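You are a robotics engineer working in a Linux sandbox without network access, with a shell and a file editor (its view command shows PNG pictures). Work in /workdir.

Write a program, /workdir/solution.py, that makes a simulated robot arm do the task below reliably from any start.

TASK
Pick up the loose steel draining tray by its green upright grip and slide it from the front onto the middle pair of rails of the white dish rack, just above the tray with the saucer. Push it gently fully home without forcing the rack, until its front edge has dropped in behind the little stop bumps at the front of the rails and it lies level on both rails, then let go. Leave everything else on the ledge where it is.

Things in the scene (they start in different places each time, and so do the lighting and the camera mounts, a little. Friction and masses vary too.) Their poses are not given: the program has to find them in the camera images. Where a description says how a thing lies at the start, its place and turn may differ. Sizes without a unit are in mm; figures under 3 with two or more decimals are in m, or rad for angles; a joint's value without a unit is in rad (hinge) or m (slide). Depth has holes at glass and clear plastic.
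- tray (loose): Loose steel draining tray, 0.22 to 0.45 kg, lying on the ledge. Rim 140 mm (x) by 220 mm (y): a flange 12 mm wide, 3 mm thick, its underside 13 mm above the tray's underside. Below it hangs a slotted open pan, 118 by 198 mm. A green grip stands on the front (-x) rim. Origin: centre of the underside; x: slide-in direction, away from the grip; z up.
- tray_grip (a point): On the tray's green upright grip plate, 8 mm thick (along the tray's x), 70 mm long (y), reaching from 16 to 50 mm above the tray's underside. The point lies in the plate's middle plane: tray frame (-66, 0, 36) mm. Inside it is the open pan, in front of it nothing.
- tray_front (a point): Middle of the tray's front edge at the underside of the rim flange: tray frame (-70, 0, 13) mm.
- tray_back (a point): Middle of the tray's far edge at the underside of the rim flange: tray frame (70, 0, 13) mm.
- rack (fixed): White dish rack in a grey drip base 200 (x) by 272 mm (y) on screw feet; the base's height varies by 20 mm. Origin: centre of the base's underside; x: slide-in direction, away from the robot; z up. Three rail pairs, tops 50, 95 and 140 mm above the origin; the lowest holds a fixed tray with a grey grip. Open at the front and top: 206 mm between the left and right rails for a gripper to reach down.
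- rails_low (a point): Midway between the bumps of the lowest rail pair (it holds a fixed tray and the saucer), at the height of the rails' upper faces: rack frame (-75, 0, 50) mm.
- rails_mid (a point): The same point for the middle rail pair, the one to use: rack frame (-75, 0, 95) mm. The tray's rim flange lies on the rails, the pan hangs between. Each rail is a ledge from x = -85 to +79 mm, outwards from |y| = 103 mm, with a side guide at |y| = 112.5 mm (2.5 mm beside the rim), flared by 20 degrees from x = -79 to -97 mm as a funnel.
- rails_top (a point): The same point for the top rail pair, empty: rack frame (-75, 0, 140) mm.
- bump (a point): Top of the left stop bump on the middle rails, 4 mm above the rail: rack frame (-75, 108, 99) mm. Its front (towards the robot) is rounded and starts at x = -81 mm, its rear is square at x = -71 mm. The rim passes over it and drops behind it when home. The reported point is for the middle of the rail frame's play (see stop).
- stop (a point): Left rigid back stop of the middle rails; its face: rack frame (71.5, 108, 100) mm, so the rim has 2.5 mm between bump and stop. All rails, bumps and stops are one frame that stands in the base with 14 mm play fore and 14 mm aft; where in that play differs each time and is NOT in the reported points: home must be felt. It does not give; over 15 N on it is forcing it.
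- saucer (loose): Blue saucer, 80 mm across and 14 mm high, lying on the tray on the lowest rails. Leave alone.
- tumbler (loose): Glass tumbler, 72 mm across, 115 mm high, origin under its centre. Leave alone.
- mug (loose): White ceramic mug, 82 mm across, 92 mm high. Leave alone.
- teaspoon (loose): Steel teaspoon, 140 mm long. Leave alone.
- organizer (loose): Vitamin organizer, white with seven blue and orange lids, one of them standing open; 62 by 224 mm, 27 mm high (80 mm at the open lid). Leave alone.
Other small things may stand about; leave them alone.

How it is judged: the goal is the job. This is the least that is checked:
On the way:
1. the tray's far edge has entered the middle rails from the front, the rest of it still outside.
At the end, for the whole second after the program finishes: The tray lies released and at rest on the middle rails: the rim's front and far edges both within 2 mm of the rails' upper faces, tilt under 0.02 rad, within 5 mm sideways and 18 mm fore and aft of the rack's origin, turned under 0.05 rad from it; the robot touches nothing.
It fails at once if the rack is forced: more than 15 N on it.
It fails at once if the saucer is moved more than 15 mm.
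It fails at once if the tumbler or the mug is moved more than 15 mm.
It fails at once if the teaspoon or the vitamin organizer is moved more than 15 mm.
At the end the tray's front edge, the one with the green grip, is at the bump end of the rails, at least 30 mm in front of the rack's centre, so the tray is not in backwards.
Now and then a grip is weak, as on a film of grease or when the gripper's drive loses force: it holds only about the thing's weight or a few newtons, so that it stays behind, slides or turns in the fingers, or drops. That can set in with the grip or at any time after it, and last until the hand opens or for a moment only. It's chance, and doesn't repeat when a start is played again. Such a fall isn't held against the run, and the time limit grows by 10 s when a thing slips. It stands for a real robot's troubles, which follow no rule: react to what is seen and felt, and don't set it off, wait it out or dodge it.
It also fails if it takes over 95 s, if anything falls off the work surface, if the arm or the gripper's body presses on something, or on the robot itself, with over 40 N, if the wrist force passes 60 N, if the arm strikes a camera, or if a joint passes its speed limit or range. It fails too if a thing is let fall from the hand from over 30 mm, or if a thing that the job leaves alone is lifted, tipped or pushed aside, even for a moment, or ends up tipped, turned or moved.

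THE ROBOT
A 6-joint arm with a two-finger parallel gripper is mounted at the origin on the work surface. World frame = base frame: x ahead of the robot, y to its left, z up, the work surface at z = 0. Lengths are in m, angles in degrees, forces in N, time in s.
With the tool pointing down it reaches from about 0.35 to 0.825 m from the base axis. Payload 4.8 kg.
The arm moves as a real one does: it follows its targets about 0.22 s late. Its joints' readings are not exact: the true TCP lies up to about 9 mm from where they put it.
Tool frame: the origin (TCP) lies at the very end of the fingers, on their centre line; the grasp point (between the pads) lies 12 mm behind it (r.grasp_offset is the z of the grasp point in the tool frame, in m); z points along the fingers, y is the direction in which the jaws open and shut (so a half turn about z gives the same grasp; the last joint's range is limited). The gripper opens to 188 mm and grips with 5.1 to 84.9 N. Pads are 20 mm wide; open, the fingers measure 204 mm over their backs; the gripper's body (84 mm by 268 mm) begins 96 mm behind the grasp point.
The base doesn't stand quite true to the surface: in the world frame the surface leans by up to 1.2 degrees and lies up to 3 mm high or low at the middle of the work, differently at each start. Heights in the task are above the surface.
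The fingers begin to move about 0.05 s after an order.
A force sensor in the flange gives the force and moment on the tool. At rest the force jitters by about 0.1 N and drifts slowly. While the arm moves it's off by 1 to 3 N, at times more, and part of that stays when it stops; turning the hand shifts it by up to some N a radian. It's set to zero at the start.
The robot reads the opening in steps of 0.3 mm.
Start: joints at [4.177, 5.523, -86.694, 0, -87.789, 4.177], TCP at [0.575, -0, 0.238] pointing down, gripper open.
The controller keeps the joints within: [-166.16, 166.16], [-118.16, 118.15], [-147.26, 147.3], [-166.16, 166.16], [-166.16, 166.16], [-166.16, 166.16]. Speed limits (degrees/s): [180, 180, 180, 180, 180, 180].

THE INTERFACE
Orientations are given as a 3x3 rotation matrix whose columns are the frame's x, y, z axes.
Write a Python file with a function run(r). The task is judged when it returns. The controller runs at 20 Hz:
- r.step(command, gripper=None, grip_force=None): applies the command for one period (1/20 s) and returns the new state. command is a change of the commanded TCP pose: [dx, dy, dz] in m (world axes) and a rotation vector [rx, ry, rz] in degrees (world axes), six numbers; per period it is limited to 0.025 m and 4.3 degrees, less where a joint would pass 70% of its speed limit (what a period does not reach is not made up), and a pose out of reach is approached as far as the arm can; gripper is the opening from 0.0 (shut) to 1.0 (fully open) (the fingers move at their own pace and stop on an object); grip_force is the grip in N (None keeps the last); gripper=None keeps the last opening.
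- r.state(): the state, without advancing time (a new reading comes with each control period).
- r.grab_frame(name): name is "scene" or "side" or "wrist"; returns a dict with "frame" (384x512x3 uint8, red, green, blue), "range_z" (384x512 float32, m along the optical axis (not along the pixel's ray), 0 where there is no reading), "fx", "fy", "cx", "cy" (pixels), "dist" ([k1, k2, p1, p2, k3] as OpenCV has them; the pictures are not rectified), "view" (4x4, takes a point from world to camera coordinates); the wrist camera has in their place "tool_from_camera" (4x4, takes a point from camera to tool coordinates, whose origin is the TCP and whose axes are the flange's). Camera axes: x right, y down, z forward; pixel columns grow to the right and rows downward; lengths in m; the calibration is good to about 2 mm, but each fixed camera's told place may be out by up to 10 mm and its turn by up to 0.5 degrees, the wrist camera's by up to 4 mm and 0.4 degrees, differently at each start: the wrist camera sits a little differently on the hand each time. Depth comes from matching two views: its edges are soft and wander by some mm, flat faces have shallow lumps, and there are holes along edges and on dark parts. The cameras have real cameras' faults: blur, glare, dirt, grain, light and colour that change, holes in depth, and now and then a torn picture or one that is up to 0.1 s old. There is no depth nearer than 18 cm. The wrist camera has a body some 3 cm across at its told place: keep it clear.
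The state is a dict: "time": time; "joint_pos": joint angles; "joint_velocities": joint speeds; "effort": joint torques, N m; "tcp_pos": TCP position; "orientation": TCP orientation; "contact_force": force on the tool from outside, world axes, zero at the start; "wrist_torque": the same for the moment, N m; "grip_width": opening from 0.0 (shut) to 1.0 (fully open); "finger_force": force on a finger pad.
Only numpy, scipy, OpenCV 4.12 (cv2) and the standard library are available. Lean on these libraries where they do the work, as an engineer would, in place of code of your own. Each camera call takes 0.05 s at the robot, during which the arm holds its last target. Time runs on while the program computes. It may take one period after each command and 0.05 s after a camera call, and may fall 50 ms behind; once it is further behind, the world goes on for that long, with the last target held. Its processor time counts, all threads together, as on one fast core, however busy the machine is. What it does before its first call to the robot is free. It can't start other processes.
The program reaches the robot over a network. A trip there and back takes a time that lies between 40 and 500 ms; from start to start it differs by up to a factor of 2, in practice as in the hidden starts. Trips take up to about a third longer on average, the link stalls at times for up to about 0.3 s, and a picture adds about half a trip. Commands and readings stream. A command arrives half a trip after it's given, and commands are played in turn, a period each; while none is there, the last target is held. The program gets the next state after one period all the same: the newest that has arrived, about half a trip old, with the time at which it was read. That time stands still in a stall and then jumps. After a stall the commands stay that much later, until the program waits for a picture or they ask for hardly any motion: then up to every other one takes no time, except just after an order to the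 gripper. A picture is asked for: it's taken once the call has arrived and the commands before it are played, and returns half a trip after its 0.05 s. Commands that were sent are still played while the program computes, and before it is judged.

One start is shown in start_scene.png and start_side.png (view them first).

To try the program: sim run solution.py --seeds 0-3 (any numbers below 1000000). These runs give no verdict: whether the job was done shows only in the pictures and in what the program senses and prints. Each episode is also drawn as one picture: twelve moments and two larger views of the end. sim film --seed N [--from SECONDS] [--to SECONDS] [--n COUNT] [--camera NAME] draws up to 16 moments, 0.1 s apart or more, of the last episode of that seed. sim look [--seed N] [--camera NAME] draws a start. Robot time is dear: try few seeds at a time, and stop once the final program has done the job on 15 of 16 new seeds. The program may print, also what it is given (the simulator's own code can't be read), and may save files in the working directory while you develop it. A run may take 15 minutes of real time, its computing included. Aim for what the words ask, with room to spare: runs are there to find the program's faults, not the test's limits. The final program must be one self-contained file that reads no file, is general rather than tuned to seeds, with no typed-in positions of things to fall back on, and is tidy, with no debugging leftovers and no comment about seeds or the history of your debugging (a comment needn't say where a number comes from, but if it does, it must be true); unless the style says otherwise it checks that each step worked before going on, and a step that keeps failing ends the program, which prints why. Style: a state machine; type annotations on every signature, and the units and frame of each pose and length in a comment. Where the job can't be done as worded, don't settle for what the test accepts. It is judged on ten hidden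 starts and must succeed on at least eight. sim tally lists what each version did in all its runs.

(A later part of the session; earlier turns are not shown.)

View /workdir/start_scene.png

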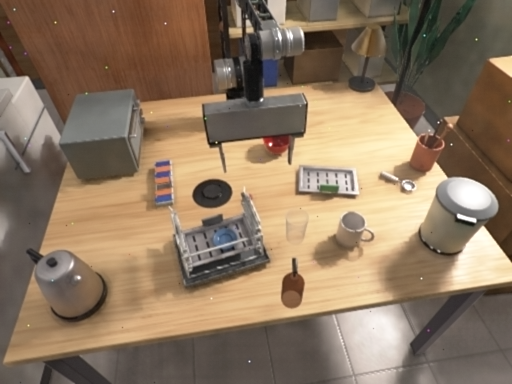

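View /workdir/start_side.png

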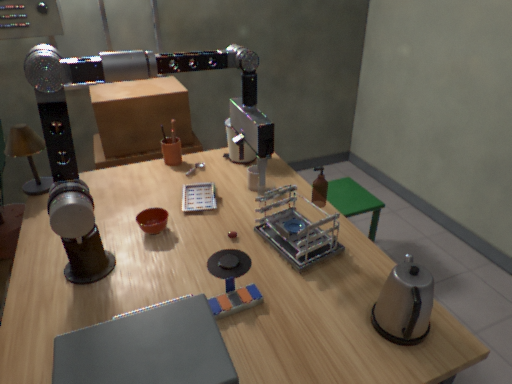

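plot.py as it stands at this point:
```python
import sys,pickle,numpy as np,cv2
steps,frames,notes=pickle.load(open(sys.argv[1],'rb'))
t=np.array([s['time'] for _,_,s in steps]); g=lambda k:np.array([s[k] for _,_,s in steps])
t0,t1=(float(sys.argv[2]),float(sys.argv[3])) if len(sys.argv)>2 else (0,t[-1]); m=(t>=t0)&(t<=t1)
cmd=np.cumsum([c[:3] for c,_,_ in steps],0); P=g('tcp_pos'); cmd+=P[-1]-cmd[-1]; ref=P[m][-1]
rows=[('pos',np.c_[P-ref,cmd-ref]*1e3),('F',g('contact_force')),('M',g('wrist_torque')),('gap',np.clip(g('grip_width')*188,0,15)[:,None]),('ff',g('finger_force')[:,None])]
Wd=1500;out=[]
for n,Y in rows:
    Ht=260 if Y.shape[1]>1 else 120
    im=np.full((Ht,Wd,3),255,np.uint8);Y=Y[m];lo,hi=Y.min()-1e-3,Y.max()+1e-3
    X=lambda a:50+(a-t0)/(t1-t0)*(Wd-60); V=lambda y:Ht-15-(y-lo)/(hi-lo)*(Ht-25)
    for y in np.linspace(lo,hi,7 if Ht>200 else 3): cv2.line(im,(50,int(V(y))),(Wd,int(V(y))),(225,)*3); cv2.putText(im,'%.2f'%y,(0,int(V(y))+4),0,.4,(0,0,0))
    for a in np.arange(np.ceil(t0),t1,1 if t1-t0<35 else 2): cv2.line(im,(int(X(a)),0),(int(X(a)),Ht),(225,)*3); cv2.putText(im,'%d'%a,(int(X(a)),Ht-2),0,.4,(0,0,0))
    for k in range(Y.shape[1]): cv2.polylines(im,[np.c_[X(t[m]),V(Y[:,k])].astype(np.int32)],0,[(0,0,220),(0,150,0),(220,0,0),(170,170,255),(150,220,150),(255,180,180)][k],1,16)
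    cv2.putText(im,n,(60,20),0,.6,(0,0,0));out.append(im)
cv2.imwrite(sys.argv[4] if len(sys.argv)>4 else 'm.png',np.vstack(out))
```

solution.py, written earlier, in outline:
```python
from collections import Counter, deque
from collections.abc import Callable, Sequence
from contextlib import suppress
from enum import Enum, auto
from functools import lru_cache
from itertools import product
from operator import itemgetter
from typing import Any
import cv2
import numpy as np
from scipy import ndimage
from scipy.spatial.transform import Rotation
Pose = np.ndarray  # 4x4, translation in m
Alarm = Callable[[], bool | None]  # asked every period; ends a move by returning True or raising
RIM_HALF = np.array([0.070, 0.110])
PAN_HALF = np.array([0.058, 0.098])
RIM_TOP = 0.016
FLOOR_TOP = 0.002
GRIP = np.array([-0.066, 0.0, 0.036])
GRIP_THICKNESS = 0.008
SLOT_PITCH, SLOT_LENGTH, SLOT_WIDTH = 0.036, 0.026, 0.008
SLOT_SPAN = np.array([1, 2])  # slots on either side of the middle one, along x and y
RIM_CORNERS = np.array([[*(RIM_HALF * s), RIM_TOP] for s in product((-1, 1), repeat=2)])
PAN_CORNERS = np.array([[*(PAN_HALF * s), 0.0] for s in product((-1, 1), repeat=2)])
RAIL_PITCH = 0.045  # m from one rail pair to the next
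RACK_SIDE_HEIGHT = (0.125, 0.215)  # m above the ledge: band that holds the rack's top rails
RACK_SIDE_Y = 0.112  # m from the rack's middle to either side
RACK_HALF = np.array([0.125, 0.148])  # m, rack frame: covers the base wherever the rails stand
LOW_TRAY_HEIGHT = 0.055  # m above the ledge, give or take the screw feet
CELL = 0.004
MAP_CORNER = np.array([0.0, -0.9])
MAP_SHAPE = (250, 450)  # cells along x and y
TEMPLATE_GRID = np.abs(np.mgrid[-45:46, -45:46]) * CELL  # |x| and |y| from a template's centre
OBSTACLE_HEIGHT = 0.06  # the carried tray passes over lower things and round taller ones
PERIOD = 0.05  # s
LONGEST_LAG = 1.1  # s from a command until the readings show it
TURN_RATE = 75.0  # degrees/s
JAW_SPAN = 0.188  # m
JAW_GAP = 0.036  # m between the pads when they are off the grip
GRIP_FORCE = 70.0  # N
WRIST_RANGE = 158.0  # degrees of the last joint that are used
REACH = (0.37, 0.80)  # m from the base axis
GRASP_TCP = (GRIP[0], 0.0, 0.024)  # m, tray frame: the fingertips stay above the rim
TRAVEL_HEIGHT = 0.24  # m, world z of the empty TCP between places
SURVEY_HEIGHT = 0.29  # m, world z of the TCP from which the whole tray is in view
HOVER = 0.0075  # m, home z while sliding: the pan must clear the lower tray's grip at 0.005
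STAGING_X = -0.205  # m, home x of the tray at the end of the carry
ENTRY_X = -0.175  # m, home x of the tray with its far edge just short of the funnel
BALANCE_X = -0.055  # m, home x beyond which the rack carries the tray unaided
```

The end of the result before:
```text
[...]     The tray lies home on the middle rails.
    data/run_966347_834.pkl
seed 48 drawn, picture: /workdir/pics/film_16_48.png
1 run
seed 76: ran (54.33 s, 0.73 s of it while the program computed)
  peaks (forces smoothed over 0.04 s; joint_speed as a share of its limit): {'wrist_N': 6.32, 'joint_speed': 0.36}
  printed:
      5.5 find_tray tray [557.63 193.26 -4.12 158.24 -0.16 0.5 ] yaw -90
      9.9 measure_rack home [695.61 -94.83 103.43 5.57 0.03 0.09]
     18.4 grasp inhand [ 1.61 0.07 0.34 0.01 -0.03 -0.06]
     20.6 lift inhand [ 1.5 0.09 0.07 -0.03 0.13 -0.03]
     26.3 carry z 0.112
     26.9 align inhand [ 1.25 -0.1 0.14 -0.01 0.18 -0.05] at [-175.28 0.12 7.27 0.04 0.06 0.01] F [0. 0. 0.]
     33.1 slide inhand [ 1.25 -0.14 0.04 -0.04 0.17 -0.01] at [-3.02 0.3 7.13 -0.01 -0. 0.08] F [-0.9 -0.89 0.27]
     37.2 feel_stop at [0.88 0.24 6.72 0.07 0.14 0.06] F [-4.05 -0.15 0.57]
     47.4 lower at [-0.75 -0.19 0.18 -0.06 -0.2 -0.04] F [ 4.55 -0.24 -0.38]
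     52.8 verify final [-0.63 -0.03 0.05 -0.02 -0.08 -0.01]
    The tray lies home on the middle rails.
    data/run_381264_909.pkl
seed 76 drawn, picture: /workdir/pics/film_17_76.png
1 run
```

```bash
cd /workdir; python3 plot.py data/run_381264_909.pkl 33 48 m.png; python3 plot.py data/run_902379_785.pkl 31 42.6 m2.png
cat > route.py <<'E'
import sys,pickle
from solution import *
out=[]
for p in sys.argv[1:]:
  for H,route in pickle.load(open(p,'rb'))[2]:
    im=cv2.applyColorMap((np.clip(np.nan_to_num(H)/.2,0,1)*255).astype(np.uint8),cv2.COLORMAP_TURBO); im[np.isnan(H)]=(70,40,60); D=obstacle_distances(H); im[(D==0)&np.isnan(H)]=128
    im=cv2.resize(im,None,fx=2,fy=2,interpolation=0)
    for i,T in enumerate(route):
        c=(to_parent(T,RIM_CORNERS[[0,1,3,2]])[:,:2]-MAP_CORNER)/CELL*2; c=c[:,::-1].astype(np.int32)
        cv2.polylines(im,[c],1,(220,220,220),1,16); cv2.polylines(im,[c[:2]],0,(0,255,0),1,16)
    out.append(im[:,200:750][::-1,::-1])
while len(out)%3: out.append(out[0]*0)
cv2.imwrite('m3.png',np.vstack([np.hstack(out[i:i+3]) for i in range(0,len(out),3)]))
E
python3 route.py data/run_902379_785.pkl data/run_633072_773.pkl data/run_966347_834.pkl data/run_381264_909.pkl
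```

View /workdir/m.png

View /workdir/m2.png

View /workdir/m3.png

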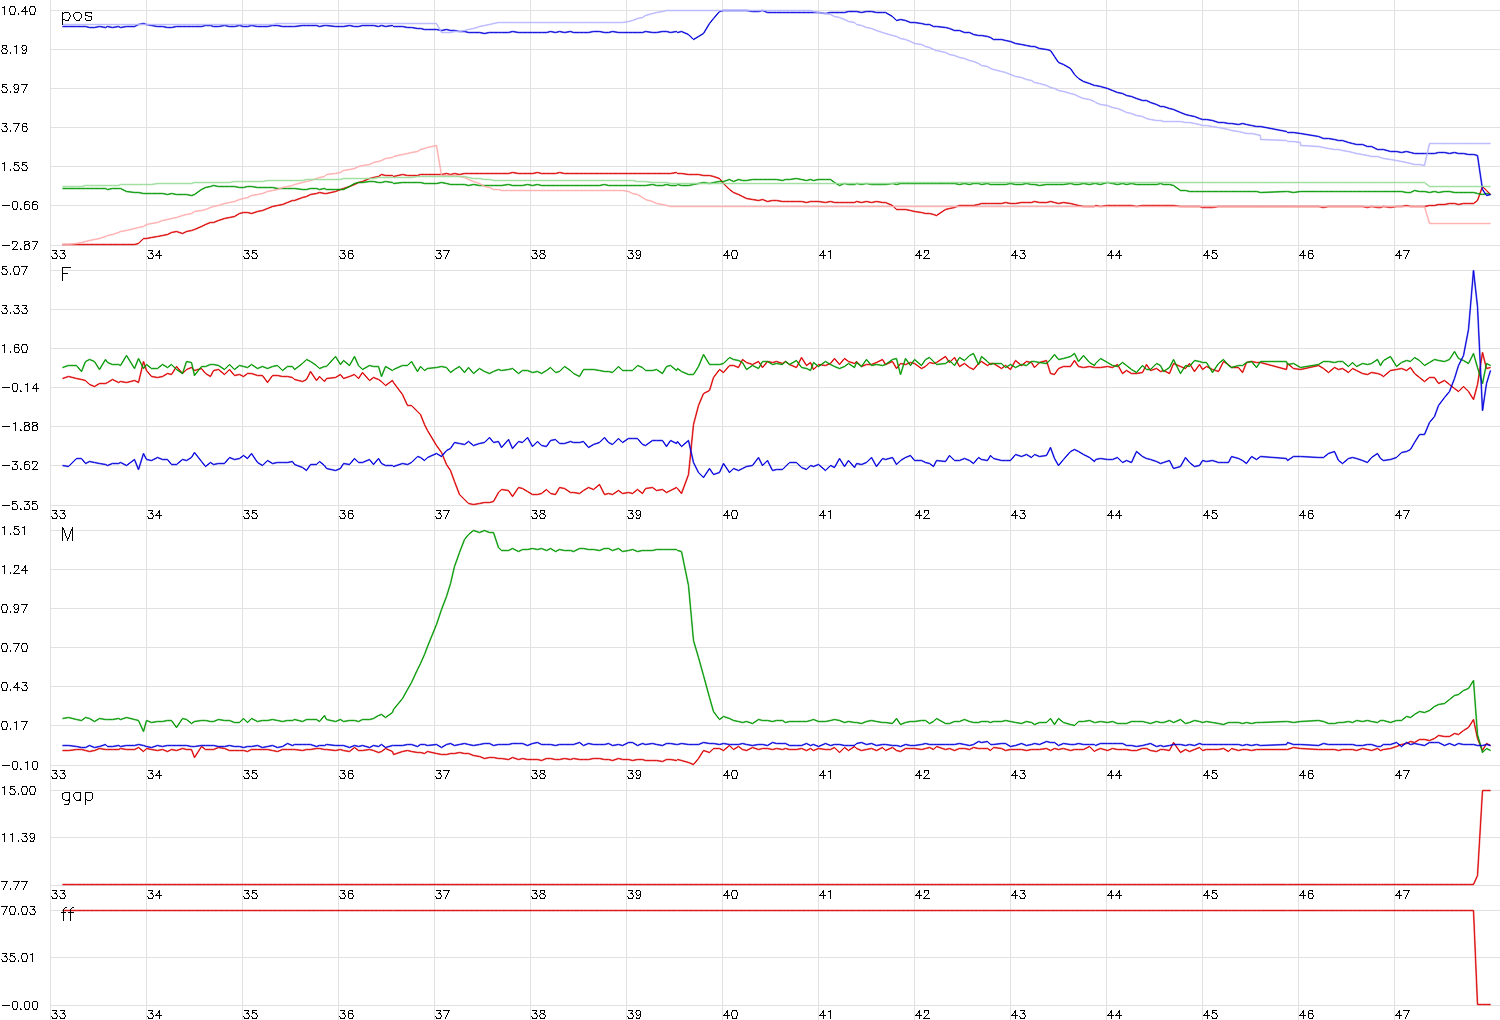

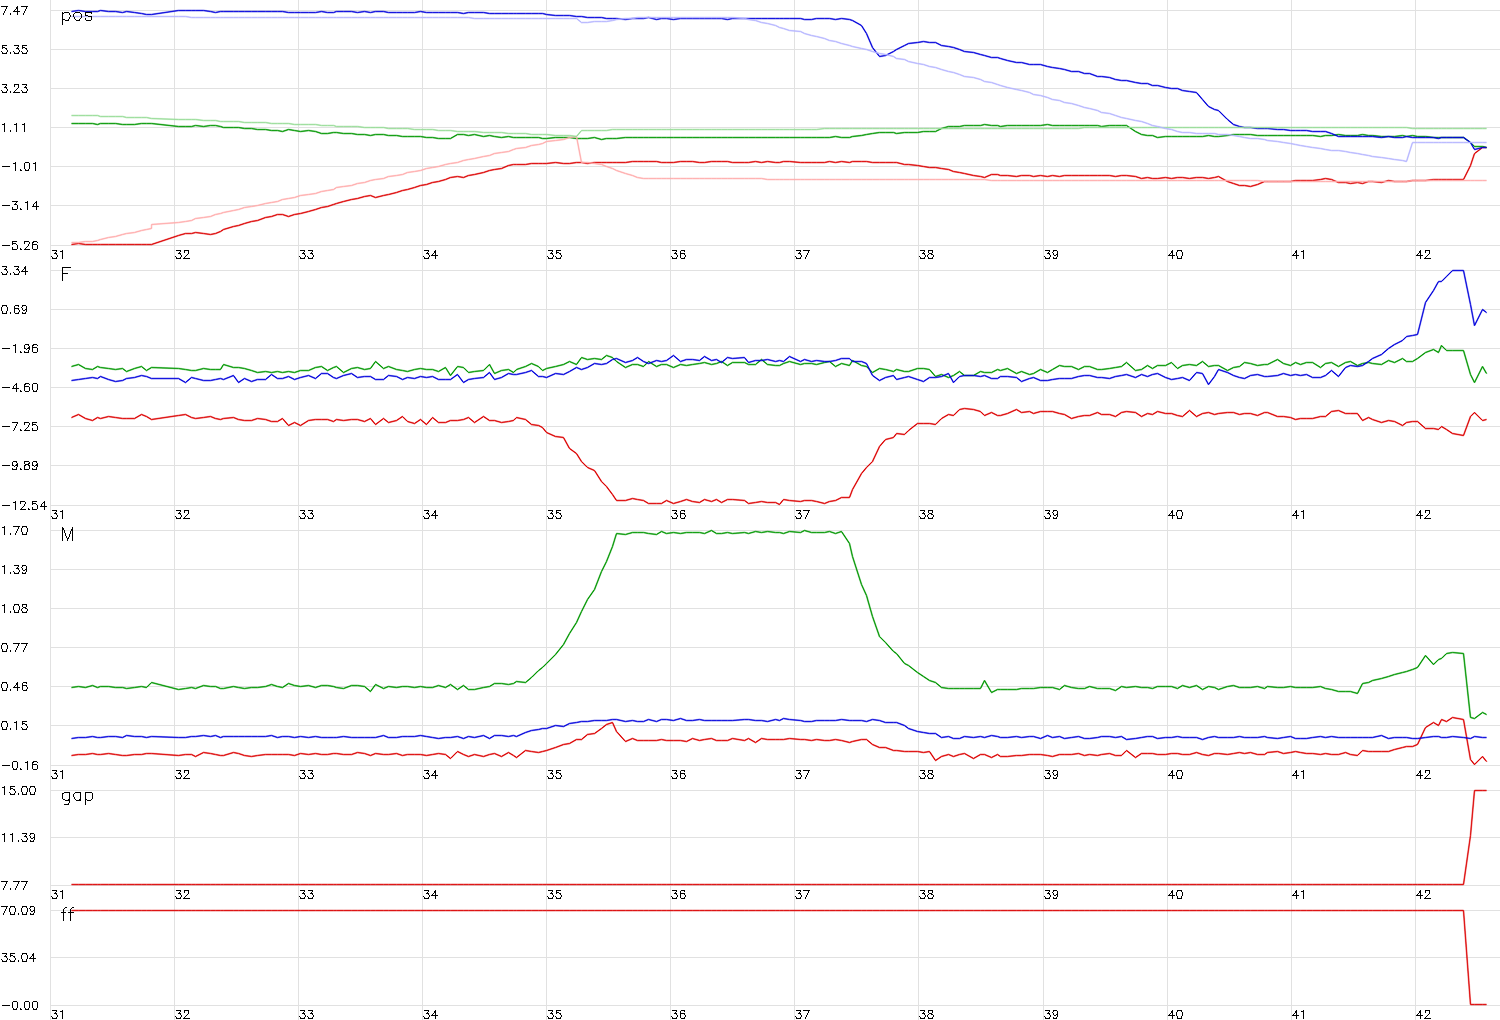

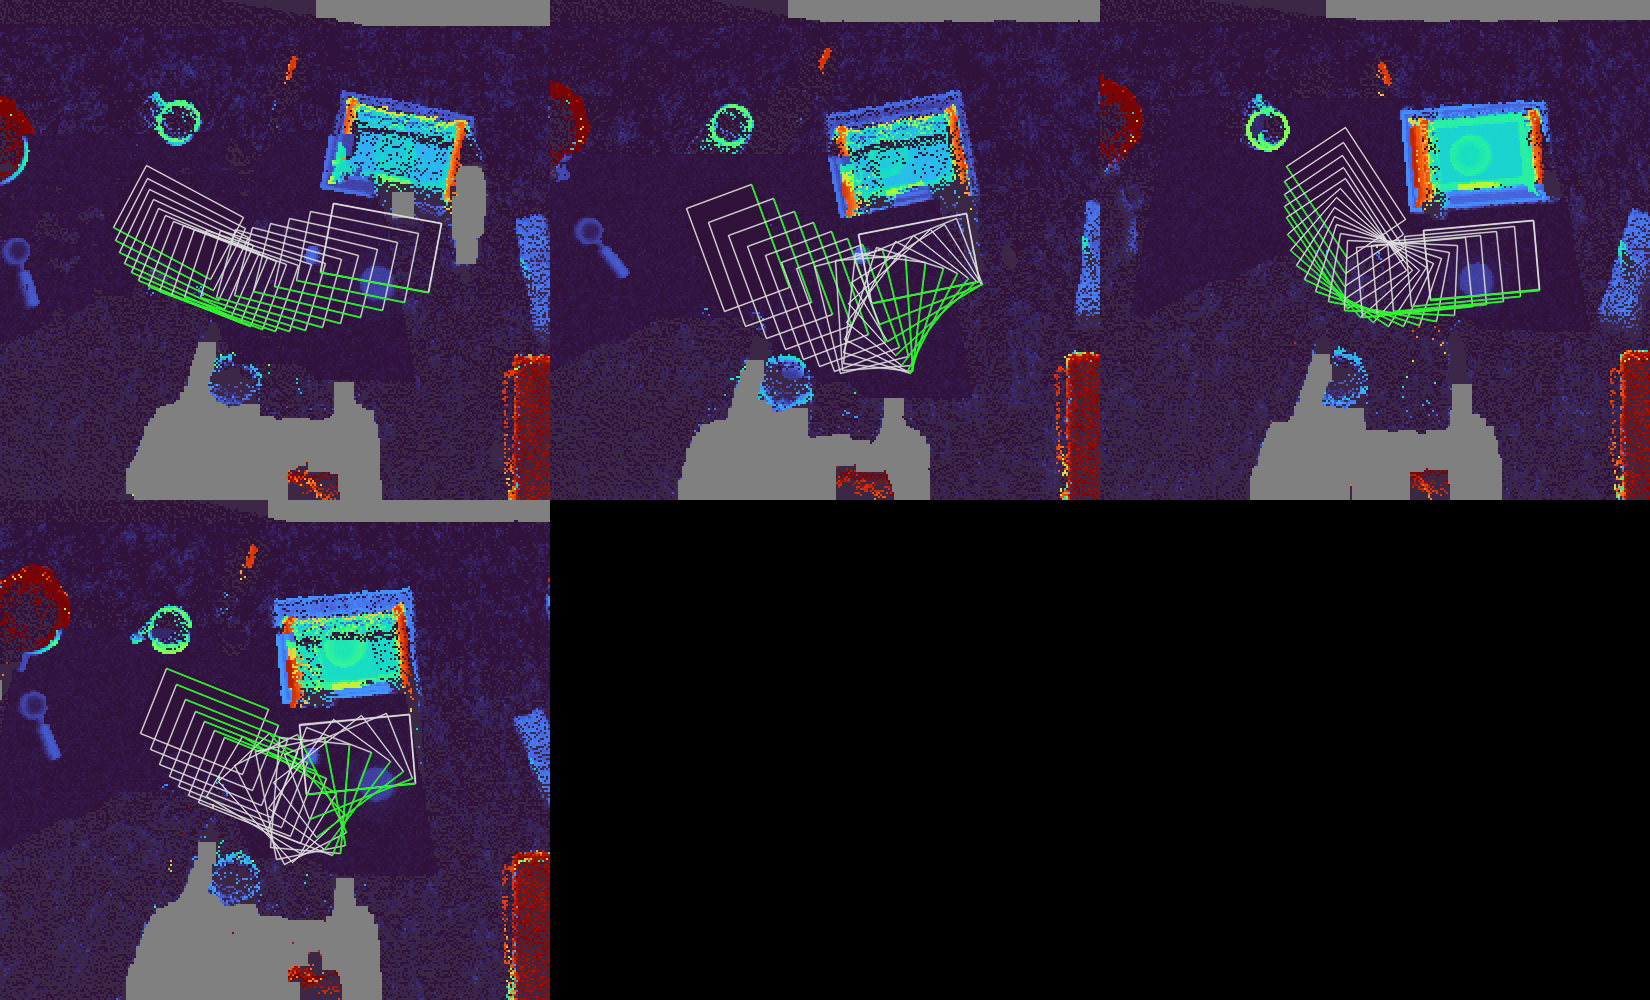

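```bash
cd /workdir; python3 - <<'E'
import pickle,numpy as np,glob
from scipy.spatial.transform import Rotation as R
np.set_printoptions(precision=2,suppress=True,linewidth=170)
for p in ['data/run_902379_785.pkl','data/run_633072_773.pkl','data/run_966347_834.pkl','data/run_381264_909.pkl']:
    steps,frames,_=pickle.load(open(p,'rb')); print(p)
    t=np.array([s['time'] for _,_,s in steps]); c=np.cumsum([s[0][:3] for s in steps],0)+[.575,0,.238]
    Q=[np.diag([1.,-1,-1])]
    for s in steps: Q.append(R.from_rotvec(s[0][3:],degrees=True).as_matrix()@Q[-1])
    for f in frames:
        i=max(0,np.searchsorted(t,f['state']['time'])-1); print('  %.1f'%f['state']['time'],(f['state']['tcp_pos']-c[i])*1e3,R.from_matrix(f['state']['orientation']@Q[i+1].T).as_rotvec(degrees=True))
E
```

```text
data/run_902379_785.pkl
  0.4 [ 0.98  3.82 -2.58] [0.25 0.12 0.16]
  5.1 [-0.01 -0.04  0.49] [-0.  0. -0.]
  9.6 [-0.01  0.04  0.47] [ 0.02 -0.01 -0.02]
  10.0 [-0.01  0.03  0.44] [ 0.01 -0.01 -0.01]
  14.3 [-0.1   0.23  0.5 ] [-0.   -0.    0.02]
  17.4 [-0.12 -0.28  0.43] [-0.05  0.02  0.03]
  19.4 [-0.21 -0.04  0.41] [-0.01  0.03 -0.01]
  25.0 [-0.04 -0.02  0.46] [-0.01  0.01  0.01]
  31.1 [-0.02 -0.08  0.47] [-0.02  0.    0.  ]
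  44.8 [-0.09 -0.27  0.44] [-0.02  0.   -0.01]
  45.3 [-0.1  -0.26  0.45] [-0.02  0.01 -0.01]
data/run_633072_773.pkl
  0.4 [-4.28  1.38 -3.34] [ 0.22  0.64 -0.03]
  5.1 [-0.09  0.06  0.52] [0.   0.   0.01]
  8.6 [-0.07  0.01  0.41] [ 0.04 -0.   -0.03]
  9.1 [-0.02  0.02  0.47] [0.   0.   0.01]
  13.4 [ 0.02 -0.12  0.44] [-0.    0.   -0.01]
  16.4 [ 0.09 -0.17  0.5 ] [ 0.02  0.   -0.1 ]
  18.5 [ 0.07 -0.26  0.45] [ 0.01  0.01 -0.04]
  24.1 [-0.03  0.08  0.43] [0.01 0.01 0.01]
  30.0 [-0.04  0.04  0.46] [ 0.02  0.   -0.01]
  44.1 [-0.04 -0.02  0.44] [ 0.01  0.   -0.01]
  44.5 [-0.03 -0.05  0.45] [ 0.01  0.   -0.01]
data/run_966347_834.pkl
  0.3 [-2.21 -0.57 -3.4 ] [ 0.24  0.32 -0.23]
  5.1 [ 0.29 -2.89  0.37] [-0.    0.02 -0.29]
  8.8 [-0.08 -0.14  0.46] [-0.    0.   -0.01]
  9.2 [-0.04 -0.13  0.49] [-0.01 -0.   -0.01]
  14.8 [-0.1  -0.13  0.06] [-0.03  0.04  0.01]
  18.1 [0.07 0.5  0.44] [ 0.02 -0.02  0.05]
  20.5 [-0.12  0.1   0.43] [ 0.01  0.02 -0.01]
  27.2 [0.03 0.07 0.44] [ 0.01 -0.01 -0.01]
  33.0 [-0.07 -0.09  0.45] [-0.02  0.    0.  ]
  46.6 [-0.    0.04  0.48] [-0.02 -0.    0.01]
  47.0 [0.02 0.11 0.49] [-0.02 -0.    0.01]
data/run_381264_909.pkl
  0.5 [-1.71 -0.01 -3.38] [ 0.25  0.24 -0.18]
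  5.5 [0.04 0.07 0.49] [ 0.02 -0.   -0.01]
  9.3 [0.01 0.13 0.45] [ 0.01 -0.    0.  ]
  9.9 [-0.02  0.1   0.45] [ 0.02  0.   -0.01]
  15.1 [-0.02  0.    0.46] [-0.01 -0.    0.  ]
  18.4 [ 0.1  -0.13  0.53] [-0.03 -0.02 -0.05]
  20.6 [-0.04 -0.01  0.41] [-0.    0.01 -0.01]
  26.9 [-0.02  0.05  0.45] [0.01 0.   0.  ]
  33.1 [-0.01  0.08  0.49] [ 0.02 -0.   -0.  ]
  52.2 [-0.03  0.21  0.46] [-0.    0.01  0.02]
  52.8 [-0.14 -0.31  0.47] [-0.    0.01 -0.02]
```

```bash
cd /workdir; python3 - <<'E'
import pickle,numpy as np
np.set_printoptions(precision=2,suppress=True,linewidth=170)
steps,frames,_=pickle.load(open('data/run_966347_834.pkl','rb'))
c=np.cumsum([s[0][:3] for s in steps],0)+[.575,0,.23845]
for i in range(0,82,3): s=steps[i][2]; print('%.2f'%s['time'],steps[i][0][:3]*1e3,(s['tcp_pos']-c[i])*1e3,s['joint_pos'])
E
```

```text
0.00 [0. 0. 0.] [-2.18 -0.51 -3.9 ] [  3.97   5.53 -87.08   0.26 -87.69   4.18]
0.98 [-0.46  3.17  2.56] [-1.52 -5.31 -8.88] [  3.97   5.52 -87.08   0.26 -87.7    4.18]
1.13 [-1.14  7.92  5.24] [  1.24 -24.32 -21.92] [  3.97   5.52 -87.08   0.26 -87.7    4.18]
1.28 [-1.6  11.09  6.25] [  5.43 -55.78 -40.29] [  4.     5.52 -87.06   0.25 -87.78   4.26]
1.42 [-0.92  6.34  3.57] [  8.74 -73.41 -46.66] [  4.73   5.31 -86.55   0.08 -88.35   4.96]
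1.57 [-0.23  1.58  0.89] [  8.72 -62.75 -37.23] [  6.85   4.88 -85.45  -0.07 -89.62   6.97]
1.73 [0. 0. 0.] [  5.68 -36.4  -21.41] [  9.57   4.56 -84.1   -0.15 -91.12   9.56]
1.85 [0. 0. 0.] [  2.95 -17.01 -10.6 ] [ 11.59   4.46 -83.06  -0.22 -92.21  11.43]
2.02 [0. 0. 0.] [ 0.47 -2.25 -2.83] [ 13.15   4.46 -82.24  -0.29 -93.03  12.83]
2.17 [0. 0. 0.] [-0.45 -0.77 -0.77] [ 13.33   4.46 -82.02  -0.31 -93.34  13.21]
2.33 [0. 0. 0.] [-0.9  -0.6  -0.12] [ 13.35   4.46 -81.95  -0.3  -93.47  13.33]
2.48 [0. 0. 0.] [-0.83 -0.5   0.11] [ 13.36   4.46 -81.92  -0.31 -93.48  13.36]
2.62 [0. 0. 0.] [-0.81 -0.42  0.16] [ 13.37   4.46 -81.92  -0.3  -93.48  13.37]
2.78 [0. 0. 0.] [-0.8  -0.27  0.19] [ 13.38   4.46 -81.91  -0.31 -93.48  13.37]
2.93 [-0.2  -0.04 -0.59] [-0.32 -0.11  1.35] [ 13.39   4.46 -81.92  -0.31 -93.46  13.37]
3.08 [-0.2  -0.04 -0.59] [0.59 0.15 3.14] [ 13.39   4.46 -81.91  -0.31 -93.41  13.37]
3.23 [0. 0. 0.] [1.17 0.26 4.33] [ 13.39   4.46 -81.91  -0.31 -93.39  13.37]
3.38 [0. 0. 0.] [1.33 0.28 4.34] [ 13.39   4.46 -81.91  -0.31 -93.36  13.39]
3.53 [0. 0. 0.] [1.8  0.42 3.63] [ 13.39   4.46 -81.99  -0.3  -93.22  13.4 ]
3.68 [0. 0. 0.] [0.71 1.01 1.27] [ 13.36   4.46 -82.22  -0.13 -93.14  13.41]
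3.83 [0. 0. 0.] [0.29 0.5  0.14] [ 13.28   4.46 -82.33  -0.06 -93.11  13.41]
3.88 [0. 0. 0.] [0.24 0.31 0.  ] [ 13.26   4.46 -82.35  -0.05 -93.11  13.41]
4.13 [0. 0. 0.] [ 0.18 -0.75  0.11] [ 13.13   4.41 -82.39  -0.02 -93.09  13.41]
4.29 [0. 0. 0.] [ 0.29 -1.33  0.22] [ 13.06   4.4  -82.39  -0.01 -93.09  13.41]
4.43 [0. 0. 0.] [ 0.35 -1.78  0.21] [ 13.02   4.4  -82.39  -0.01 -93.09  13.41]
4.57 [0. 0. 0.] [ 0.39 -2.2   0.19] [ 12.97   4.39 -82.39  -0.01 -93.09  13.41]
5.24 [ 0. -0.  0.] [ 0.29 -2.85 -0.14] [ 12.91   4.4  -82.43  -0.01 -93.09  13.41]
5.39 [-0.12 -4.35 -0.82] [0.54 5.82 1.53] [ 12.91   4.4  -82.43  -0.01 -93.09  13.41]
```

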